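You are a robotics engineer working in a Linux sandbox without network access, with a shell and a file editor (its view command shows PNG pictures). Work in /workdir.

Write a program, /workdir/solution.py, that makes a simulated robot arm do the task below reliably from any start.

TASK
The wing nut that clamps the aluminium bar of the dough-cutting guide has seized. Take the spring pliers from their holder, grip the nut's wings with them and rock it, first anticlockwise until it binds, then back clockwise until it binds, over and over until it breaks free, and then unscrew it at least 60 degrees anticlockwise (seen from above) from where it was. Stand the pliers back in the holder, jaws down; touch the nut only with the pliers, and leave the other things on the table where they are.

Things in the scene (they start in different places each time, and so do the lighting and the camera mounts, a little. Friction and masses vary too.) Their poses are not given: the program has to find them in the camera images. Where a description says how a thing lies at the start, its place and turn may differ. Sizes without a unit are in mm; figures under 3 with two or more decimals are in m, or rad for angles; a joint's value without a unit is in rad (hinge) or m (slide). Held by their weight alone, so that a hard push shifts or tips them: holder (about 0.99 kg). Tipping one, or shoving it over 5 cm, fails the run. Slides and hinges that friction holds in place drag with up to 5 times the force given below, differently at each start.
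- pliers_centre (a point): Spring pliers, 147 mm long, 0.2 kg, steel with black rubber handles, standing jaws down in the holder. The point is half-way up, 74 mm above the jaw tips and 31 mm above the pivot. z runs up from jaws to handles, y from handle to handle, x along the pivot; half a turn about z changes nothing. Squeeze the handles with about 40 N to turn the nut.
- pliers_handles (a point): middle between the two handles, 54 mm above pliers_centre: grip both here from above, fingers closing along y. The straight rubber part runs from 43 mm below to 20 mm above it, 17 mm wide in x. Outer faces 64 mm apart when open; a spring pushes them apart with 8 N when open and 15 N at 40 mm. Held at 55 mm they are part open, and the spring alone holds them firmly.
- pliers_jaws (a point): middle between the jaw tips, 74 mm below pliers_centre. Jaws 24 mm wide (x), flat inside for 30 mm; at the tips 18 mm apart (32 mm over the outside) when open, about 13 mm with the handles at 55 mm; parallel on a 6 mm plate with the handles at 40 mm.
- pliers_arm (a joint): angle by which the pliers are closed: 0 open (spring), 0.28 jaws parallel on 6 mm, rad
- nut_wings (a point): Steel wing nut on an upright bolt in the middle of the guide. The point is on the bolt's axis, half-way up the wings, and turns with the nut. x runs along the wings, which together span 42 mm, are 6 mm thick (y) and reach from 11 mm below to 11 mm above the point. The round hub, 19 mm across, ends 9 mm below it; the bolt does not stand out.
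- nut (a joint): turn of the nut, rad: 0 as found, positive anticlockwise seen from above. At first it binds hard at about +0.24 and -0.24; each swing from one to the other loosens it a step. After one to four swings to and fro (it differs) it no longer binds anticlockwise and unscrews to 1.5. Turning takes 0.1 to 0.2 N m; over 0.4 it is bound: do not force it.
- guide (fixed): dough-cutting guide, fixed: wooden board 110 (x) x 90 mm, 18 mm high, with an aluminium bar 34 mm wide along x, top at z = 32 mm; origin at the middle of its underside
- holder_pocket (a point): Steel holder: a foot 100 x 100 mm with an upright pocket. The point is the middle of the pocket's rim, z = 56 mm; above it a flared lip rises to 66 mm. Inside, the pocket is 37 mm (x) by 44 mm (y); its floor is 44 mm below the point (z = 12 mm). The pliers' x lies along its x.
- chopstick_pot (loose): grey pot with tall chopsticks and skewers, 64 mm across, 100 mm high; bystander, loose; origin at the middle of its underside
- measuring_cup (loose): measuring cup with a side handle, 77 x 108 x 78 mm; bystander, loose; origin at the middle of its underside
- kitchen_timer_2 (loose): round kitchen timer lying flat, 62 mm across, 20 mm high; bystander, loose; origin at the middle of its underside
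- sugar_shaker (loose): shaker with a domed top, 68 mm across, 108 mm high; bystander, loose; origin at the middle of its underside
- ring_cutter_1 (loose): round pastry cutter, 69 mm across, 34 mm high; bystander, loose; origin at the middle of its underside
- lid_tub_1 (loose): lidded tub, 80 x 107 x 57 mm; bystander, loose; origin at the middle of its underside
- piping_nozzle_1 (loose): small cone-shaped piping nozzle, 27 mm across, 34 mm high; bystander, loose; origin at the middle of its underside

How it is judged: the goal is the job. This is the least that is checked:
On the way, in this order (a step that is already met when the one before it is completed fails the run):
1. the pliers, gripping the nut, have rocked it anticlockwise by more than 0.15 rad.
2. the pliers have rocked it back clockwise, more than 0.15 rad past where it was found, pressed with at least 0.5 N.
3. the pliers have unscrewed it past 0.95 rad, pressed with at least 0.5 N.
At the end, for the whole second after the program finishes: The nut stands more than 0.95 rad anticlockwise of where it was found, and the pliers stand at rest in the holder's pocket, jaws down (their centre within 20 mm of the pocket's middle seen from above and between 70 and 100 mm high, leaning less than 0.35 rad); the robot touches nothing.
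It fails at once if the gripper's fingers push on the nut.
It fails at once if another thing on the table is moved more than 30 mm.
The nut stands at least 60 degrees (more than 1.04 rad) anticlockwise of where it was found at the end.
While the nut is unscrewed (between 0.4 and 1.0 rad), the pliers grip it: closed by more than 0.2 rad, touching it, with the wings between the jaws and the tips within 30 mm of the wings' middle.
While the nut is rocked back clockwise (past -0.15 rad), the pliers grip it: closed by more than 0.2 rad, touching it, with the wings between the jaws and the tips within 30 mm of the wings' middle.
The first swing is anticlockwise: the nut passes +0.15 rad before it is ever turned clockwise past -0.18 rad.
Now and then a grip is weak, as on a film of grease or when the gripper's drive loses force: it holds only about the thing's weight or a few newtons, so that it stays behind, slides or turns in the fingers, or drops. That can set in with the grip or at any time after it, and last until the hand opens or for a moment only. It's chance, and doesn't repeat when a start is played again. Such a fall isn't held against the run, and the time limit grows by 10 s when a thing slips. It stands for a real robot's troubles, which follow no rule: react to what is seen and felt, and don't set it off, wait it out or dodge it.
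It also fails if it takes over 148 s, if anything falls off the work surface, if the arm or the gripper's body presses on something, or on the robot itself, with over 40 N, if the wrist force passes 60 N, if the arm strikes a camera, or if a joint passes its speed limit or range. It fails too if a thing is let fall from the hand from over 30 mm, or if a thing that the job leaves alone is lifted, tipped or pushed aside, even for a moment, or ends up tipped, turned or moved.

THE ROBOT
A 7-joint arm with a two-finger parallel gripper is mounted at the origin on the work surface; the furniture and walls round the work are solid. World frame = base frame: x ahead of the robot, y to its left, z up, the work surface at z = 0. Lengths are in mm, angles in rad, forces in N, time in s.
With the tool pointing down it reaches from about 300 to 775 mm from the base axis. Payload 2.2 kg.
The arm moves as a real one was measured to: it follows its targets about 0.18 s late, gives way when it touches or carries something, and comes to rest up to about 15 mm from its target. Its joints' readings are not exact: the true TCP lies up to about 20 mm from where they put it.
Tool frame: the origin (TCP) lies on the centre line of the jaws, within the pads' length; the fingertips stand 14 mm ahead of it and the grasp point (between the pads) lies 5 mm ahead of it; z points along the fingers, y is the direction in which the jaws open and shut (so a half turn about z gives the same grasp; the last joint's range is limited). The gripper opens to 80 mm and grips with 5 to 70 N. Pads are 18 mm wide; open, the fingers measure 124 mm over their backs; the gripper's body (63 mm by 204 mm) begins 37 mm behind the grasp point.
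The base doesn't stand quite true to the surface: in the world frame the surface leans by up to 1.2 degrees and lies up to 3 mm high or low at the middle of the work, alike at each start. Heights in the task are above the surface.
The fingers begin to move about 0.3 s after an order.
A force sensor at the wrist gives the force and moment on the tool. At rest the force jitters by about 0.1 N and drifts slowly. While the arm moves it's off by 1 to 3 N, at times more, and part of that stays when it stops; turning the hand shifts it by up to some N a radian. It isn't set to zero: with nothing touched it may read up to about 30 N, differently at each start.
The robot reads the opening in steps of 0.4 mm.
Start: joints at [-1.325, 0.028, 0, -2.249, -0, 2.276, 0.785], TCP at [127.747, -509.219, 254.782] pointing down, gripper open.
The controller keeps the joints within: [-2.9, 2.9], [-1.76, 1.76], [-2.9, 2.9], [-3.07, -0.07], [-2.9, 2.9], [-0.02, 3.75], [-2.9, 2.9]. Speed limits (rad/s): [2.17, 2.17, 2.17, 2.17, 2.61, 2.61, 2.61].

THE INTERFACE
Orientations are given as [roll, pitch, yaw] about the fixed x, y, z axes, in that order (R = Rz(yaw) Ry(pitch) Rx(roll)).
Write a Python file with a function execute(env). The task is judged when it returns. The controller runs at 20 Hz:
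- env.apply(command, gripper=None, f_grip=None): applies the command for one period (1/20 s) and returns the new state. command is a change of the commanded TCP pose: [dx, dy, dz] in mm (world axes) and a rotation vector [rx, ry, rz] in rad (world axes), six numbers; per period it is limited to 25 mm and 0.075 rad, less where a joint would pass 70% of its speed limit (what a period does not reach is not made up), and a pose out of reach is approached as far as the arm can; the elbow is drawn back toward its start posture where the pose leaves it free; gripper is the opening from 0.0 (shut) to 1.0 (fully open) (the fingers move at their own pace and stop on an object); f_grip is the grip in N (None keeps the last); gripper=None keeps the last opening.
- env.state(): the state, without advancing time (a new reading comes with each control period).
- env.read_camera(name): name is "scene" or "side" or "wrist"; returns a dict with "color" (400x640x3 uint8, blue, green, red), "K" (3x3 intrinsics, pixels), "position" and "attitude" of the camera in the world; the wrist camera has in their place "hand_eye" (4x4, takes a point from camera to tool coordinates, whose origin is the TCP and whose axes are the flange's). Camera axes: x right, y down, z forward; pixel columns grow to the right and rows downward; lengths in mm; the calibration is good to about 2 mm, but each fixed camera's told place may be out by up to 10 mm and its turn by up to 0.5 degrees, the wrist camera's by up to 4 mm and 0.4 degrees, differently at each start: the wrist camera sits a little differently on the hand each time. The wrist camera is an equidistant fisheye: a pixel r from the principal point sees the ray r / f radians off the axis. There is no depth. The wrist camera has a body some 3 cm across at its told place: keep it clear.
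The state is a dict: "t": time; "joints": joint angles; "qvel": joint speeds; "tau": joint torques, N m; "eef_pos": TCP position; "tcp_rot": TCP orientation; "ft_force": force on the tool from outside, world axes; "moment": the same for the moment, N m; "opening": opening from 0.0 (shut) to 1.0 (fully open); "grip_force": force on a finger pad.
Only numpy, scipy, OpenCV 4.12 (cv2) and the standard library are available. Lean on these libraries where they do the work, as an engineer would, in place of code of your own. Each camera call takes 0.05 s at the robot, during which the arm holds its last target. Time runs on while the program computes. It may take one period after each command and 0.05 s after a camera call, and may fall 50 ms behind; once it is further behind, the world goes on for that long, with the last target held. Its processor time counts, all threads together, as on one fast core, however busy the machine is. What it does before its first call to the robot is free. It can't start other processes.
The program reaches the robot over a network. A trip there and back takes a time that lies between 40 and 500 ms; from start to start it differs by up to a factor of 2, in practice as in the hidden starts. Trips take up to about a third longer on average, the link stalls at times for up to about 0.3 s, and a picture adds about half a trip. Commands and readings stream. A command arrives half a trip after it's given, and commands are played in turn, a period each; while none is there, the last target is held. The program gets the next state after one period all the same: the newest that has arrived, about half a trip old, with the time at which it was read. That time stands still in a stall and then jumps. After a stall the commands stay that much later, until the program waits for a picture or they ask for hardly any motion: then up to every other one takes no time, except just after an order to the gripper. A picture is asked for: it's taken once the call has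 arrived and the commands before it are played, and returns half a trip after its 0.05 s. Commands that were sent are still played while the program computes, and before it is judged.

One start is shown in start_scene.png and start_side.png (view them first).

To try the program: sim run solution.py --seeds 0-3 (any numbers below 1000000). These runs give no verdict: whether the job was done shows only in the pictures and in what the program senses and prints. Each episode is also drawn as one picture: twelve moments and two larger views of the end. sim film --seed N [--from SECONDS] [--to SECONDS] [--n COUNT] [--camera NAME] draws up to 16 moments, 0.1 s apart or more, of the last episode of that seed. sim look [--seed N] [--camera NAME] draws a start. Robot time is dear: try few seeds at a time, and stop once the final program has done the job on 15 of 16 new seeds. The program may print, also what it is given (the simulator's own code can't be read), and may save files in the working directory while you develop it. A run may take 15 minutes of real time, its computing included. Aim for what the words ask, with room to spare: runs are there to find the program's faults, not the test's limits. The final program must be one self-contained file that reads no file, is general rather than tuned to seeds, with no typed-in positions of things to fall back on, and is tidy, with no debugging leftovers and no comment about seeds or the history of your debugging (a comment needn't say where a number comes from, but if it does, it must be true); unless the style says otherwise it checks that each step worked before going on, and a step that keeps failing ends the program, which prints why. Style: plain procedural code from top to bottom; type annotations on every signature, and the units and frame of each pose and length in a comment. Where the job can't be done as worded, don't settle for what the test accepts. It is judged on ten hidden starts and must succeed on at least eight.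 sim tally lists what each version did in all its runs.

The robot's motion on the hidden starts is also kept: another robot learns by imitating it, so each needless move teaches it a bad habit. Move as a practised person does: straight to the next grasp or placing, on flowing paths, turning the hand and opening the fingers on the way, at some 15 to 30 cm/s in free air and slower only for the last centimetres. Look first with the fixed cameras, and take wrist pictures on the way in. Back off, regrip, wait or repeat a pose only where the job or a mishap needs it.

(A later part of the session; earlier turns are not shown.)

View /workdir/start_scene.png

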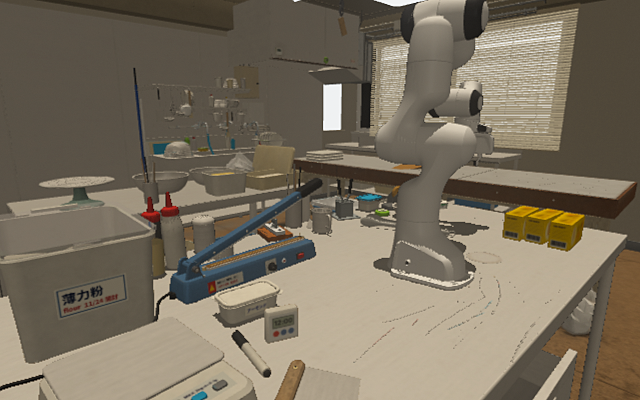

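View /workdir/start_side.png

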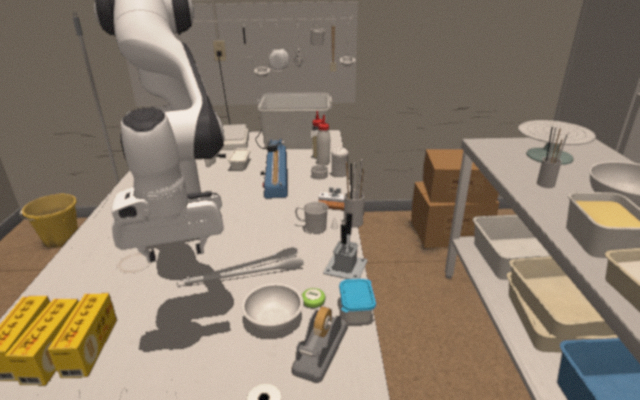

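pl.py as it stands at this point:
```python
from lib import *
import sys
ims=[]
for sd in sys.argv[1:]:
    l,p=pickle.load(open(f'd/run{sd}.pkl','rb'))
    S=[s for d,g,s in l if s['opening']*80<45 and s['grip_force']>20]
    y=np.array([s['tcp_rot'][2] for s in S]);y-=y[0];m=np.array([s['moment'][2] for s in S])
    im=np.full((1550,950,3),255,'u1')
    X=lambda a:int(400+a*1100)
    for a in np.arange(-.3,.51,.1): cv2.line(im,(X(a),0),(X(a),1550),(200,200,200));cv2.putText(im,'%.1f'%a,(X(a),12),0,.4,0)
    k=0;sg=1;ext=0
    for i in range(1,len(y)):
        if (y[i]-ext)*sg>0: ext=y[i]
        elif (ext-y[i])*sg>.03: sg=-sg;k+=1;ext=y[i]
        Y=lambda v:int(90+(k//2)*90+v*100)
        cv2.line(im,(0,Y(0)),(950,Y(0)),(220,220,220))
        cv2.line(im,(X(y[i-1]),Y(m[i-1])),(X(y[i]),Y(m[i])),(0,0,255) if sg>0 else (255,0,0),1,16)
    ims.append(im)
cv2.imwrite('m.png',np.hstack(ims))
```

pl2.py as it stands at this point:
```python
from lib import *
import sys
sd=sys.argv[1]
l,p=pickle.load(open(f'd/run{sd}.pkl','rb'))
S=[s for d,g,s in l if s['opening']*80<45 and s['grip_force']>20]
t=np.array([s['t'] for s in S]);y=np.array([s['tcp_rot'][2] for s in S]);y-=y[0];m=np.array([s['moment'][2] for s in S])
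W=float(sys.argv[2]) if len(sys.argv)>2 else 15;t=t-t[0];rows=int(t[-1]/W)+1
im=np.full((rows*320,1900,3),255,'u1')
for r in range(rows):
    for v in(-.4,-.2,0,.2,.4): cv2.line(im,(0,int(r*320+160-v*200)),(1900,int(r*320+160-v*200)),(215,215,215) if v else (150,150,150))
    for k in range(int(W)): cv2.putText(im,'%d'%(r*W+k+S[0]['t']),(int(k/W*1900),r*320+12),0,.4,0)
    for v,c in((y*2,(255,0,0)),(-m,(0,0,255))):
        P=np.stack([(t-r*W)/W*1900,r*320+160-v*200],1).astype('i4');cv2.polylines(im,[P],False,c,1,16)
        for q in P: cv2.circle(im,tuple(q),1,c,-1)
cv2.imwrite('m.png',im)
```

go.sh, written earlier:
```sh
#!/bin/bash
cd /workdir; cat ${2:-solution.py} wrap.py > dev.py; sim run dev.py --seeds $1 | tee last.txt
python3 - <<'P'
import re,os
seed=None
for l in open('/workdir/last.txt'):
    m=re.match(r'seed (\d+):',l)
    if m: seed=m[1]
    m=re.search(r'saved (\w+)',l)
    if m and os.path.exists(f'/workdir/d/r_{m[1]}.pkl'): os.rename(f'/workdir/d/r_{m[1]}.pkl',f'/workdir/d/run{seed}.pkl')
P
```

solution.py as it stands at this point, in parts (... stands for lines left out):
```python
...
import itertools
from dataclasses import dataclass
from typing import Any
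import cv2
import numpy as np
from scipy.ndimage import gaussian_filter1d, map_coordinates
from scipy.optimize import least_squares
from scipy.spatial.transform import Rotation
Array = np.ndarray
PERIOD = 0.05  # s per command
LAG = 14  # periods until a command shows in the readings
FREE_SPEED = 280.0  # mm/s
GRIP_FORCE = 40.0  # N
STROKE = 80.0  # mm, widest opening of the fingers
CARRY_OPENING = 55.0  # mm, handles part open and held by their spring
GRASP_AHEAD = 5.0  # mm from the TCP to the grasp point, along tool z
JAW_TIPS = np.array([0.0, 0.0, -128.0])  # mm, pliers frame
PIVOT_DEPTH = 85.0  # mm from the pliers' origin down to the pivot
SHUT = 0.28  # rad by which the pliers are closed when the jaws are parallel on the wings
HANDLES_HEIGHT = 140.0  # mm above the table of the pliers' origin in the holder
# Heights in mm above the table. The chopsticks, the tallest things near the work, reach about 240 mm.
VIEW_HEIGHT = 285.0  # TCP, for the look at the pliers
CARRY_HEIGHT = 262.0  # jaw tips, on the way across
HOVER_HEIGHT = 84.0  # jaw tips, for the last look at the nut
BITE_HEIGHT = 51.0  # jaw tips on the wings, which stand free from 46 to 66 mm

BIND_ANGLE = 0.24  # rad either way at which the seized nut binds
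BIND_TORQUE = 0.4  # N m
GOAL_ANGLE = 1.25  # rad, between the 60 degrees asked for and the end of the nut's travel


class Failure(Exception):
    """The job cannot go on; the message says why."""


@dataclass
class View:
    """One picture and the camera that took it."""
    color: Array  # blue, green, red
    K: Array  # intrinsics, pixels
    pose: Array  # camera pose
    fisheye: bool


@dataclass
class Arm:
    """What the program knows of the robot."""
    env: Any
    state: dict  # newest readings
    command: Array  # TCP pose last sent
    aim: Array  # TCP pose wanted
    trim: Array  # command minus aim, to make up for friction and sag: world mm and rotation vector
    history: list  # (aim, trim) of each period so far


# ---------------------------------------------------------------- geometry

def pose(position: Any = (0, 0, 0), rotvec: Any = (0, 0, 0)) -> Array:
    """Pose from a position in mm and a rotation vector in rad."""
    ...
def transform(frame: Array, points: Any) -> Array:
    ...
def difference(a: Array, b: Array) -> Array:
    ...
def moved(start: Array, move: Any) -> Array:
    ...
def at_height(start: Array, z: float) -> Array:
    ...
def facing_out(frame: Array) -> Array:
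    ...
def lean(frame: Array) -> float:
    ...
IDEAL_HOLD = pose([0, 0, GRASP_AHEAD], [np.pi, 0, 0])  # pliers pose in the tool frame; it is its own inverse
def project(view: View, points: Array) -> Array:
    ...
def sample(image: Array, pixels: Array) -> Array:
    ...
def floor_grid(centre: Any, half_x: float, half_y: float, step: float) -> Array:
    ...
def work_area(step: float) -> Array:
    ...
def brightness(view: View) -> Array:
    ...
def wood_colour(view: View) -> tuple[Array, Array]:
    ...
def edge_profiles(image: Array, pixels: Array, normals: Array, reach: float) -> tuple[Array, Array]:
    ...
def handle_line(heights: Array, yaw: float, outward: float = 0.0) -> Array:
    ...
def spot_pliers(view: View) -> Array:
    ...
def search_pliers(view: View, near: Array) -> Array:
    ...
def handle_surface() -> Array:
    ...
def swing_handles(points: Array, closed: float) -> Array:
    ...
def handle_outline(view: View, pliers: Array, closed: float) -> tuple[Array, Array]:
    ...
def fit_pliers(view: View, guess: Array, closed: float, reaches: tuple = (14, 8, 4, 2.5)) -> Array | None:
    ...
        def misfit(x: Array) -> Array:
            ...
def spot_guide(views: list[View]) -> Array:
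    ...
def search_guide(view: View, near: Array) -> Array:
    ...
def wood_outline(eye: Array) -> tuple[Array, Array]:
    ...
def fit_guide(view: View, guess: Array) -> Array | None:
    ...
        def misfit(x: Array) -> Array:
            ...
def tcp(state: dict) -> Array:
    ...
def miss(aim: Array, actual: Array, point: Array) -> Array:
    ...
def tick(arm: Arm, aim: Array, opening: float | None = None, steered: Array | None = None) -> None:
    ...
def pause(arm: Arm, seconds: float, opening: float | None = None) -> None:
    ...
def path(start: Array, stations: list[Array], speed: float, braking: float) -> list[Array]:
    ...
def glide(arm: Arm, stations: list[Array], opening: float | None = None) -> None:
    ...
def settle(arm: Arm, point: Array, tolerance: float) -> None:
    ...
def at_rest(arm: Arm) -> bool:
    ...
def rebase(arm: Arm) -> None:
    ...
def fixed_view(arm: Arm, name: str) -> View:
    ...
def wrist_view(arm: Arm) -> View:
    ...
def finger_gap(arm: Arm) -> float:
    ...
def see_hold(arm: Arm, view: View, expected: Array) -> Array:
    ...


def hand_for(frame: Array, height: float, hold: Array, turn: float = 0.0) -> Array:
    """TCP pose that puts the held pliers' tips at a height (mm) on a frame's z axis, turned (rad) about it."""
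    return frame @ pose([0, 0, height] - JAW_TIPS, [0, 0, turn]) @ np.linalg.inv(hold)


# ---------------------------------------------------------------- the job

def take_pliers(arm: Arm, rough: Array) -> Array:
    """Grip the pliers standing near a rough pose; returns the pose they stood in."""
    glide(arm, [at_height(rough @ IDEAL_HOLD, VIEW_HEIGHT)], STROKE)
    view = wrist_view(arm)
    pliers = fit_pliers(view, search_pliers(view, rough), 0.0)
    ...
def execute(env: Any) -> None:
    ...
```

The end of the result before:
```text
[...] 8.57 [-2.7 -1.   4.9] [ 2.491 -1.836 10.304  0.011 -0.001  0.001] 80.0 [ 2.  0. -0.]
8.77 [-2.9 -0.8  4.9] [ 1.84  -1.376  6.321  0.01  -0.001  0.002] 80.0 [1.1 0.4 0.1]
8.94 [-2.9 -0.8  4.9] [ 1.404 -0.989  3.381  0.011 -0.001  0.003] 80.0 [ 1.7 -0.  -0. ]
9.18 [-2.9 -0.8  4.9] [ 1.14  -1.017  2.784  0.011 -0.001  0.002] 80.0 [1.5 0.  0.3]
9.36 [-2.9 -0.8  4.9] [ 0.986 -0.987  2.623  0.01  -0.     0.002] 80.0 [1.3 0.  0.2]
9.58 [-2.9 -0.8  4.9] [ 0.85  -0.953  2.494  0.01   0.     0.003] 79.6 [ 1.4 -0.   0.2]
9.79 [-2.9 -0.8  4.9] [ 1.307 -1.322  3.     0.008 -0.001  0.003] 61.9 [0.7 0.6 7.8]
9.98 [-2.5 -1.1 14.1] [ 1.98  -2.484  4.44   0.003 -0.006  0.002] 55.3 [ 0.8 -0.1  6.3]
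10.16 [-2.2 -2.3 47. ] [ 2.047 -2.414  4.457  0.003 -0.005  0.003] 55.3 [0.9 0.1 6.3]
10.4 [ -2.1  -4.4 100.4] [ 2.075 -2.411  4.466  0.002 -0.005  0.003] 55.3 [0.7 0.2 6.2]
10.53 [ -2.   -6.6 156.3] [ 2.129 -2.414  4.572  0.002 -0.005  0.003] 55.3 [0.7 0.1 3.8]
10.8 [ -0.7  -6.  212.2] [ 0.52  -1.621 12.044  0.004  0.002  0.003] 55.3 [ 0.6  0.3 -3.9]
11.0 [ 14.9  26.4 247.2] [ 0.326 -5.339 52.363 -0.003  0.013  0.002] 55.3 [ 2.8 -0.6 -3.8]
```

```bash
cd /workdir; sim film --seed 2 --from 22 --to 26.8 --n 16 --camera wrist
```

```text
picture: /workdir/pics/part_0_2.png
```

View /workdir/pics/part_0_2.png

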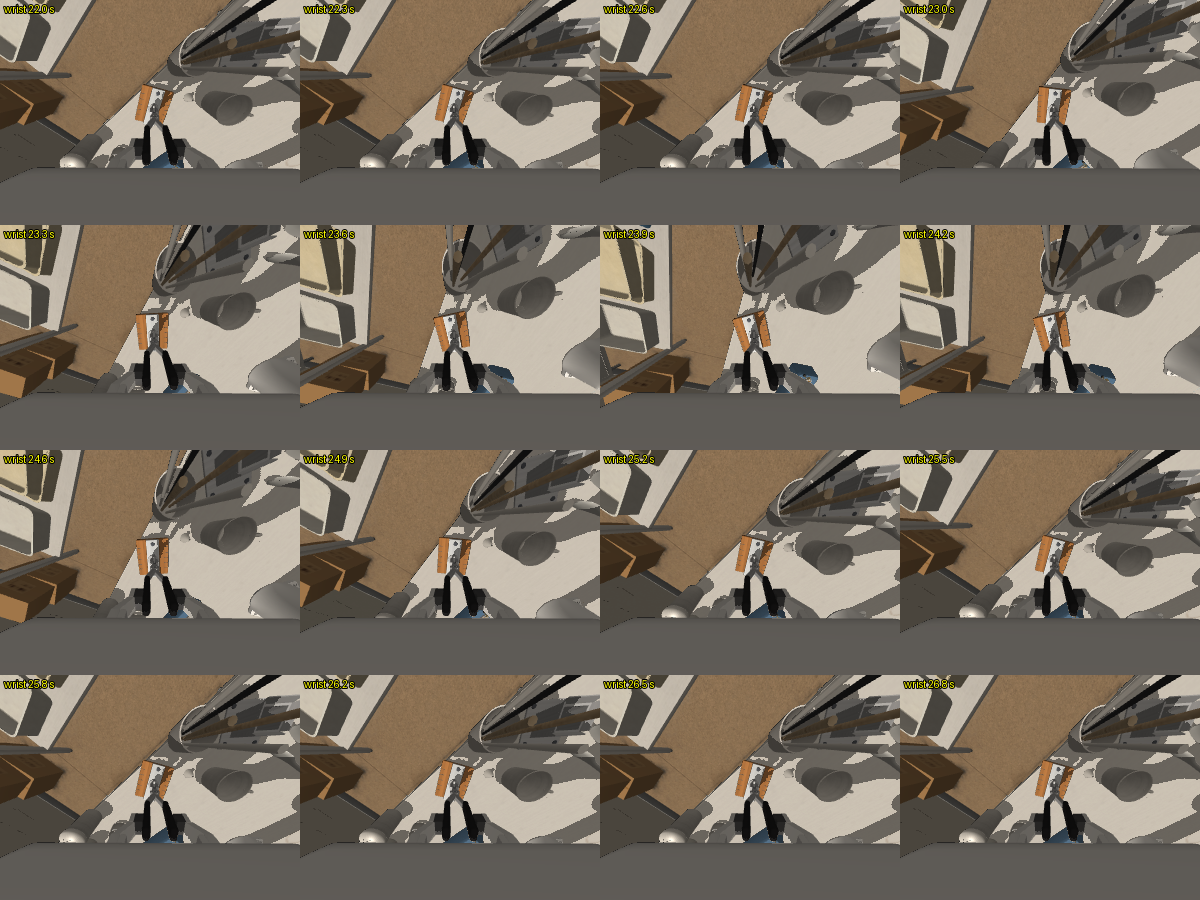

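```bash
cd /workdir; python3 - <<'E'
s=open('work.py').read()
a=s.index('def turn_to(');b=s.index('# ---------------------------------------------------------------- the job')
new='''def turn_to(arm: Arm, nut: Nut, bite: Bite, angle: float) -> float:
    """One period of turning the hand about the bolt towards an angle (rad); returns the torque given, anticlockwise."""
    tick(arm, nut.guide @ pose(rotvec=[0, 0, angle]) @ np.linalg.inv(nut.guide) @ bite.straight)
    if not biting(arm):
        raise Mishap("the jaws have lost their bite")
    nut.angle = difference(tcp(arm.state), bite.straight)[5] - bite.slip
    return bite.unloaded - arm.state["moment"][2]


def swing(arm: Arm, nut: Nut, bite: Bite, way: int) -> bool:
    """Swing the nut one way (+1 anticlockwise) up to its bind; False if it runs on past where that should be.

    The swing leaves the last bind briskly, which is what works the nut loose, and eases into the next one.
    """
    angle, start = difference(arm.aim, bite.straight)[5], way * nut.angle
    drags, waited = [], 0.0
    while waited < 4.5:
        ahead = way * (angle - bite.slip)
        reach = SWING + GIVE * bite.drag
        if ahead < reach - 1e-6:
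            angle += way * min(PERIOD * (1.45 if ahead < 0.1 else ZONE), reach - ahead)
        else:
            waited += PERIOD
            angle += way * PERIOD * 0.06 * (waited > (LAG + 4) * PERIOD)
        torque = way * turn_to(arm, nut, bite, angle)
        if max(start + 0.04, -0.1) < way * nut.angle < BIND_ANGLE - 0.03:
            drags.append(torque)
        if not drags or way * nut.angle < 0.1 or abs(arm.state["qvel"][6]) > 0.1:
            continue
        bite.drag = float(np.percentile(drags, 35))
        excess = torque - bite.drag
        if excess > BIND_EXCESS:
            bite.slip += nut.angle - way * (BIND_ANGLE + excess / BIND_STIFFNESS)
            bite.log.append(f"{bite.drag:.2f}/{torque:.2f}/{bite.slip:+.3f}")  # DBG
            return True
        if way > 0 and nut.angle > BIND_ANGLE + 0.06:
            return False
    raise Mishap("no bind is felt, so the jaws are not turning the nut")


def unscrew(arm: Arm, nut: Nut, bite: Bite) -> bool:
    """Turn the nut on to the goal angle, starting gently; False if it binds after all."""
    start, goal = difference(arm.aim, bite.straight)[5], GOAL_ANGLE + bite.slip
    for step in range(1, 80):
        torque = turn_to(arm, nut, bite, start + (goal - start) * (1 - np.cos(np.pi * min(step / 40, 1))) / 2)
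        if torque > bite.drag + 3 * BIND_EXCESS:
            return False
        if step >= 40 and nut.angle > GOAL_ANGLE - 0.12:
            return True
    raise Mishap("the nut does not follow the hand")


def loosen_nut(arm: Arm, nut: Nut, unloaded: float) -> None:
    """Rock the gripped nut from bind to bind until it runs on anticlockwise, then unscrew it."""
    bite = Bite(nut.guide @ pose(rotvec=[0, 0, -nut.angle]) @ np.linalg.inv(nut.guide) @ arm.aim, unloaded)
    bite.log = []  # DBG
    arm.trim = arm.trim * [1, 1, 1, 1, 1, 0]
    try:  # DBG
      while arm.state["t"] < LAST_SWING:
        if nut.angle > BIND_ANGLE + 0.15 or not swing(arm, nut, bite, +1):
            print("free", len(bite.log) / 2, round(arm.state["t"], 1))  # DBG
            if unscrew(arm, nut, bite):
                return
        swing(arm, nut, bite, -1)
    finally: print(*bite.log)  # DBG
    raise Failure("the nut has not come free in the time there is")


'''
s=s[:a]+new+s[b:]
s=s.replace('''    free: bool = False  # it no longer binds anticlockwise
''','''

@dataclass
class Bite:
    """One grip of the jaws on the wings."""
    straight: Array  # TCP pose at which the hand's angle about the bolt counts as 0
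    unloaded: float  # N m about world z that the wrist reads with nothing touched
    slip: float = 0.0  # rad by which the hand's angle leads the nut's
    drag: float = 0.2  # N m that it takes to turn the nut between its binds
''')
s=s.replace('''BIND_TORQUE = 0.4  # N m
SWING = 0.32  # rad of aim that press the nut into its bind, since the arm and the grip give way
GOAL_ANGLE = 1.25''','''BIND_EXCESS = 0.11  # N m above the nut's drag that count as bound
BIND_STIFFNESS = 9.0  # N m/rad with which the torque rises in a bind
SWING = 0.29  # rad of aim that just press the nut into its bind, since the arm lags its aim
GIVE = 0.075  # rad that the arm and the grip give way per N m
LAST_SWING = 75.0  # s after which there is no time left to swing again and tidy up
ZONE = 0.3
GOAL_ANGLE = 1.3''')
s=s.replace('''    if not lower(arm, pliers @ IDEAL_HOLD, np.zeros(3), 2.0, 0.0, 2.5):''','''    inward = np.r_[-pliers[:2, 3] / np.linalg.norm(pliers[:2, 3]), 0, 0, 0, 0]
    arm.trim = 2.5 * inward  # joint friction carries the hand outward as it comes down, and again as it grips
    if not lower(arm, moved(pliers @ IDEAL_HOLD, 2.0 * inward), np.zeros(3), 2.0, 0.0, 2.5):''')
open('work.py','w').write(s)
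E
./go.sh 0-5 | grep -vE "drawn|saved|guide|rough"; python3 pl.py 0 1; cp m.png m2.png;  python3 pl.py 3 4
```

```text
seed 0: ran (63.22 s, 0.63 s of it while the program computed)
  peaks (forces smoothed over 0.04 s; joint_speed as a share of its limit): {'wrist_N': 5.23, 'joint_speed': 0.45}
  printed:
    pliers 6.1 [ 486.804 -260.762  149.906   -0.036   -0.024   -0.554]
    hold 14.1 [-1.444  0.5   -4.387  0.025 -0.025  0.005]
    hold 16.8 [-1.469  0.531 -4.44   0.025 -0.028  0.004]
    bite 20.2 37.2 [ 0.6  1.5 54.1]
    free 6.0 46.0
    0.21/0.37/-0.006 0.12/0.30/-0.002 0.20/0.32/-0.003 0.12/0.30/-0.002 0.21/0.34/-0.002 0.12/0.28/-0.002 0.21/0.32/-0.002 0.11/0.28/-0.001 0.22/0.34/-0.001 0.11/0.29/-0.002 0.20/0.32/-0.003 0.12/0.27/-0.004
    angle 1.191 1.259
    hold 55.3 [-1.321  0.567 -4.297  0.024 -0.025  0.005]
    pliers 61.5 [ 487.199 -261.355  149.139   -0.032   -0.03    -0.52 ]
    done: the nut is unscrewed by 1.19 rad and the pliers stand in the holder
seed 1: ran (50.02 s, 0.57 s of it while the program computed)
  peaks (forces smoothed over 0.04 s; joint_speed as a share of its limit): {'wrist_N': 6.56, 'joint_speed': 0.46}
  printed:
    pliers 6.6 [467.214  85.107 143.742  -0.027  -0.017   0.035]
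    hold 13.7 [-1.52   0.498 -7.357  0.011 -0.042  0.004]
    hold 16.2 [-1.364  0.524 -7.244  0.01  -0.043  0.006]
    bite 19.3 37.2 [ 1.5  0.3 54.1]
    free 3.0 34.4
    0.18/0.29/-0.000 0.16/0.38/+0.002 0.16/0.28/+0.001 0.15/0.37/+0.001 0.16/0.28/-0.001 0.16/0.38/-0.001
    angle 1.193 1.251
    hold 42.3 [-1.6    0.441 -7.37   0.011 -0.042  0.003]
    pliers 48.4 [467.229  83.114 141.912  -0.026  -0.022   0.026]
    done: the nut is unscrewed by 1.19 rad and the pliers stand in the holder
seed 2: ran (58.28 s, 0.62 s of it while the program computed)
  peaks (forces smoothed over 0.04 s; joint_speed as a share of its limit): {'wrist_N': 6.35, 'joint_speed': 0.47}
  printed:
    pliers 6.2 [ 458.932 -183.603  146.565   -0.035   -0.031   -0.675]
    hold 13.1 [-1.542  0.418 -4.104  0.003 -0.026  0.008]
    hold 16.4 [-1.485  0.324 -4.232  0.005 -0.029  0.01 ]
    bite 19.7 37.2 [ 0.1  0.3 54. ]
    free 5.0 42.1
    0.34/0.51/+0.006 0.36/0.52/-0.001 0.33/0.44/+0.006 0.35/0.52/-0.000 0.32/0.43/+0.005 0.35/0.53/+0.000 0.32/0.43/+0.005 0.35/0.52/-0.001 0.33/0.45/+0.005 0.35/0.53/-0.001
    angle 1.185 1.247
    hold 50.1 [-1.26   0.403 -3.864  0.004 -0.025  0.007]
    pliers 56.6 [ 459.736 -185.647  147.704   -0.037   -0.032   -0.667]
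    done: the nut is unscrewed by 1.19 rad and the pliers stand in the holder
seed 3: ran (74.07 s, 0.61 s of it while the program computed)
  peaks (forces smoothed over 0.04 s; joint_speed as a share of its limit): {'wrist_N': 6.6, 'joint_speed': 0.48}
  printed:
    pliers 6.3 [ 444.437 -151.309  146.988   -0.042   -0.006    0.449]
    hold 13.4 [ 0.695  0.217 -5.687  0.001 -0.018 -0.007]
    hold 16.0 [ 0.566  0.181 -5.82   0.002 -0.023 -0.008]
    bite 19.3 37.2 [ 0.8  1.7 53.8]
    free 10.0 58.5
    0.37/0.53/-0.014 0.32/0.61/-0.005 0.35/0.47/-0.001 0.31/0.51/-0.005 0.35/0.47/-0.001 0.32/0.50/-0.005 0.36/0.47/-0.000 0.32/0.50/-0.006 0.36/0.47/-0.000 0.32/0.49/-0.007 0.36/0.47/-0.001 0.32/0.51/-0.007 0.36/0.48/+0.000 0.32/0.49/-0.007 0.36/0.48/+0.000 0.32/0.52/-0.006 0.37/0.48/+0.001 0.32/0.50/-0.007 0.37/0.48/+0.001 0.32/0.48/-0.007
    angle 1.188 1.259
    hold 66.2 [ 1.039  0.3   -5.361  0.001 -0.015 -0.009]
    pliers 72.4 [ 444.566 -153.208  145.939   -0.039   -0.011    0.451]
    done: the nut is unscrewed by 1.19 rad and the pliers stand in the holder
seed 4: ran (65.52 s, 0.6 s of it while the program computed)
  peaks (forces smoothed over 0.04 s; joint_speed as a share of its limit): {'wrist_N': 6.64, 'joint_speed': 0.46}
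  printed:
    pliers 6.4 [ 446.908 -178.357  150.93    -0.045   -0.002    0.473]
    hold 13.3 [-0.817 -0.473 -6.438  0.003 -0.027 -0.062]
    hold 15.9 [-0.558  0.192 -9.554 -0.007 -0.019 -0.003]
    bite 19.1 36.9 [ 1.4  1.3 53.8]
    free 7.0 50.0
    0.14/0.26/-0.003 0.15/0.45/+0.005 0.13/0.24/-0.002 0.15/0.45/+0.003 0.17/0.80/-0.094 0.15/0.55/-0.076 0.13/0.24/-0.082 0.15/0.40/-0.080 0.13/0.25/-0.084 0.14/0.41/-0.078 0.14/0.27/-0.081 0.16/0.38/-0.081 0.13/0.25/-0.082 0.17/0.41/-0.082
    angle 1.19 1.175
    hold 58.0 [-2.85   0.216 -9.648 -0.008 -0.023  0.063]
    pliers 63.9 [ 446.884 -180.651  148.157   -0.042   -0.002    0.479]
    done: the nut is unscrewed by 1.19 rad and the pliers stand in the holder
seed 5: ran (74.22 s, 0.68 s of it while the program computed)
  peaks (forces smoothed over 0.04 s; joint_speed as a share of its limit): {'wrist_N': 5.88, 'joint_speed': 0.48}
  printed:
    pliers 5.4 [ 494.346 -236.575  149.395   -0.041   -0.021   -0.29 ]
    hold 12.6 [-1.088  0.593 -5.04   0.015 -0.022  0.013]
    hold 15.5 [-0.943  0.664 -4.852  0.015 -0.021  0.012]
    bite 18.6 37.2 [ 0.9  1.3 53.9]
    free 9.0 58.3
    0.34/0.45/+0.004 0.27/0.40/-0.015 0.33/0.45/+0.004 0.27/0.40/-0.016 0.34/0.46/+0.001 0.27/0.39/-0.014 0.34/0.48/+0.002 0.27/0.39/-0.016 0.34/0.45/-0.003 0.28/0.39/-0.018 0.34/0.45/-0.005 0.26/0.38/-0.018 0.34/0.46/-0.004 0.26/0.38/-0.019 0.33/0.45/-0.002 0.27/0.38/-0.019 0.33/0.45/-0.005 0.26/0.39/-0.018
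    angle 1.197 1.232
    hold 66.9 [-1.16   0.593 -5.122  0.013 -0.023  0.015]
    pliers 72.7 [ 494.514 -237.642  148.871   -0.041   -0.027   -0.284]
    done: the nut is unscrewed by 1.20 rad and the pliers stand in the holder
6 run
```

View /workdir/m.png

```bash
cd /workdir; for s in 0 1 2 3 4 5; do cp d/run$s.pkl d/runE$s.pkl; done; python3 pl2.py 3 12; cp m.png m3.png
```

View /workdir/m3.png

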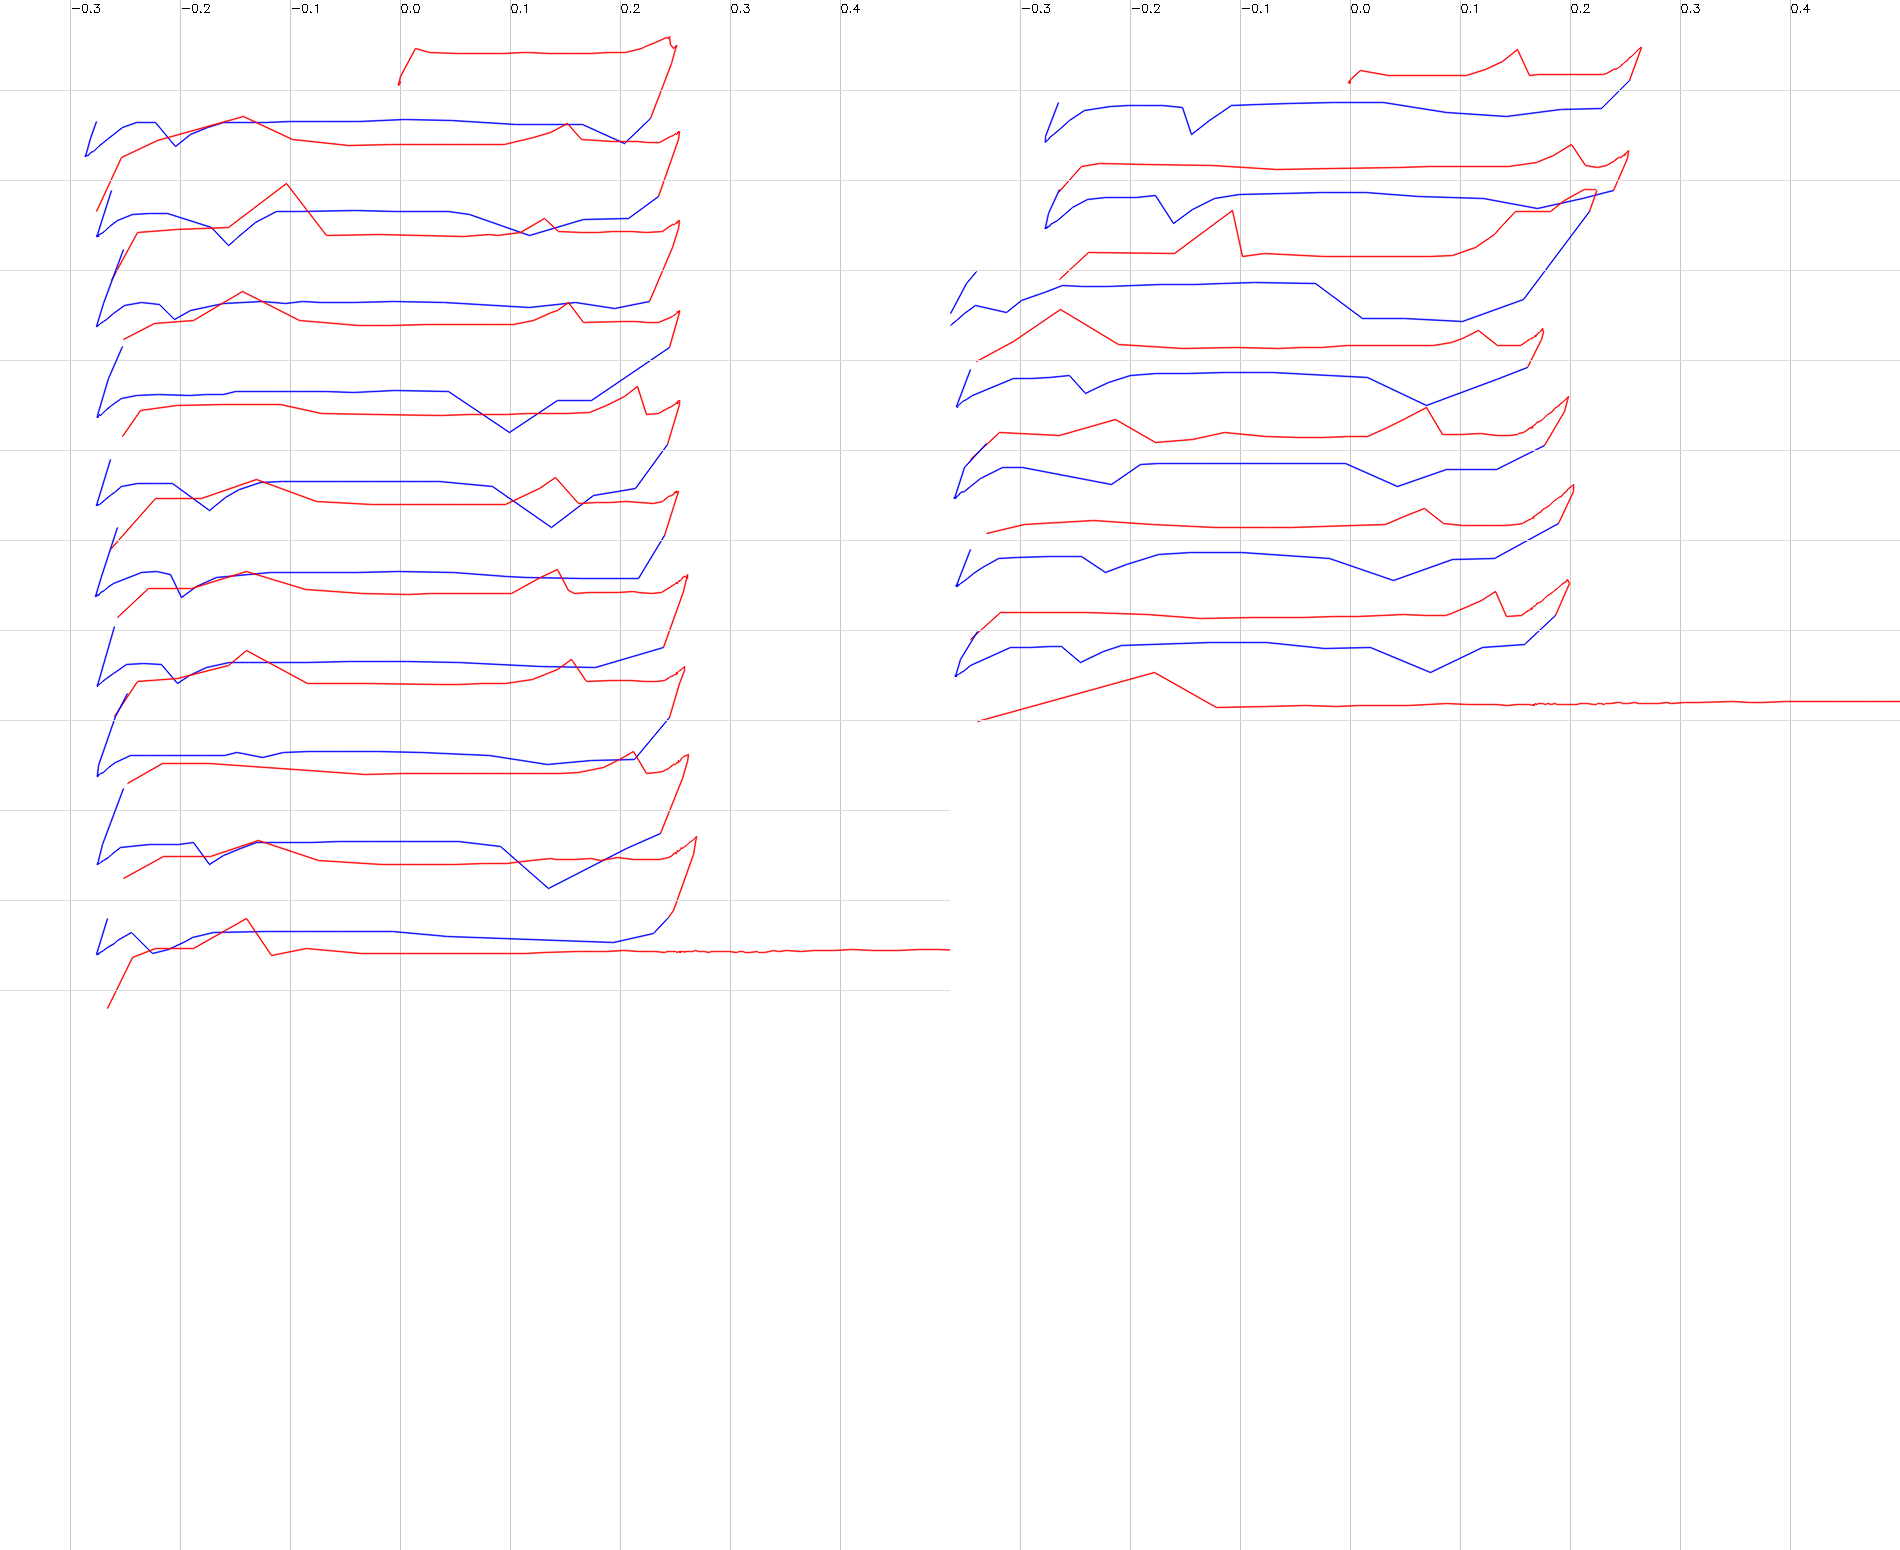

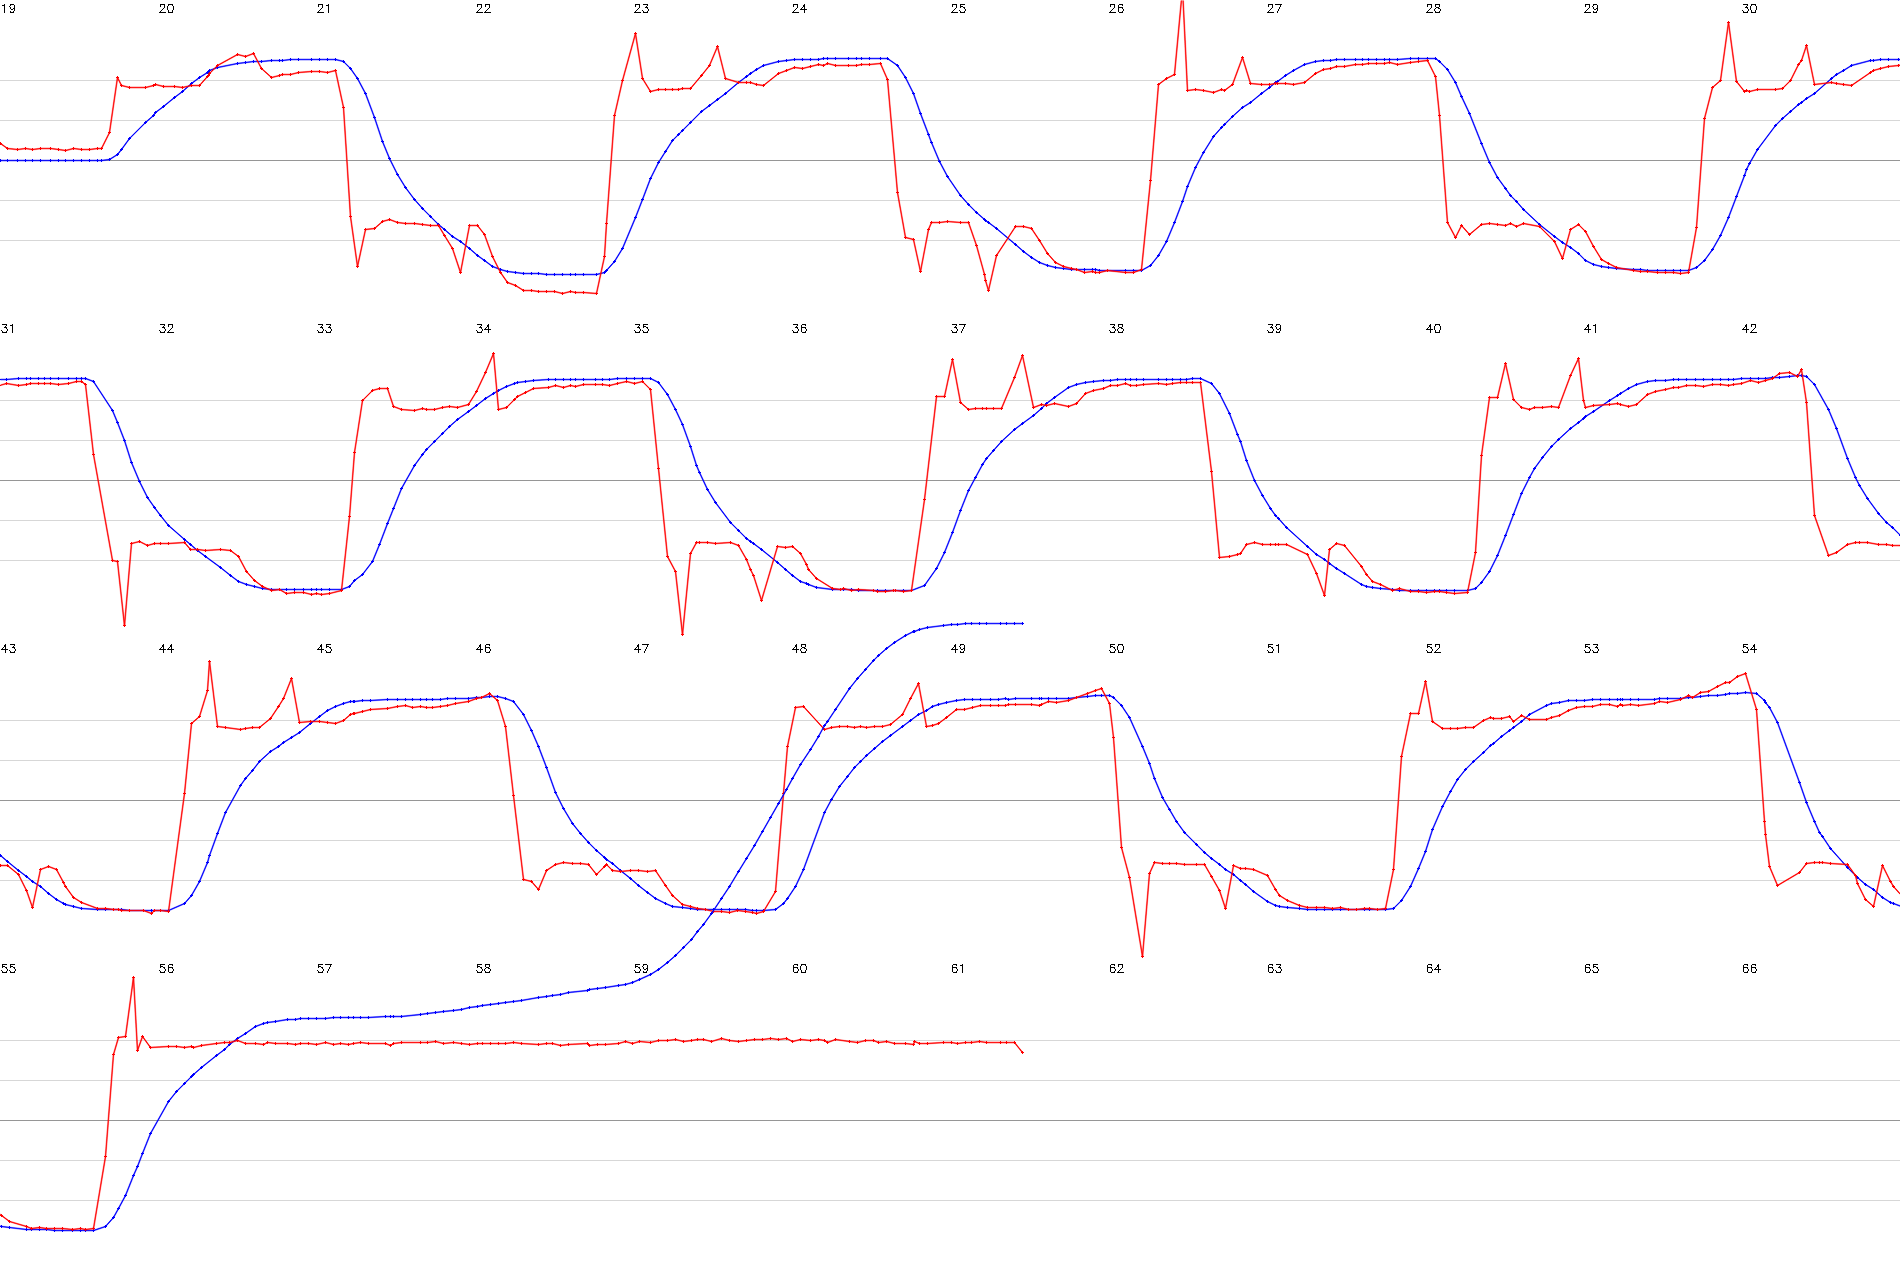

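```bash
cd /workdir; sed -i 's/^SWING = 0.29 /SWING = 0.295 /' work.py; sed 's/^ZONE = 0.3/ZONE = 0.13/; s/1.45 if ahead < 0.1 else ZONE/1.45 if ahead < 0.08 else ZONE/' work.py > e1.py; ./go.sh 3,5 e1.py | grep -E "seed|free|done|stopped| s: "; python3 pl.py 3 5
```

View /workdir/m.png

```text
seed 3: ran (73.14 s, 0.67 s of it while the program computed)
    free 7.0 57.6
    done: the nut is unscrewed by 1.19 rad and the pliers stand in the holder
seed 5: ran (55.46 s, 0.68 s of it while the program computed)
    free 4.0 39.8
    done: the nut is unscrewed by 1.18 rad and the pliers stand in the holder
seed 3 drawn, picture: /workdir/pics/film_23_3.png
seed 5 drawn, picture: /workdir/pics/film_23_5.png
```

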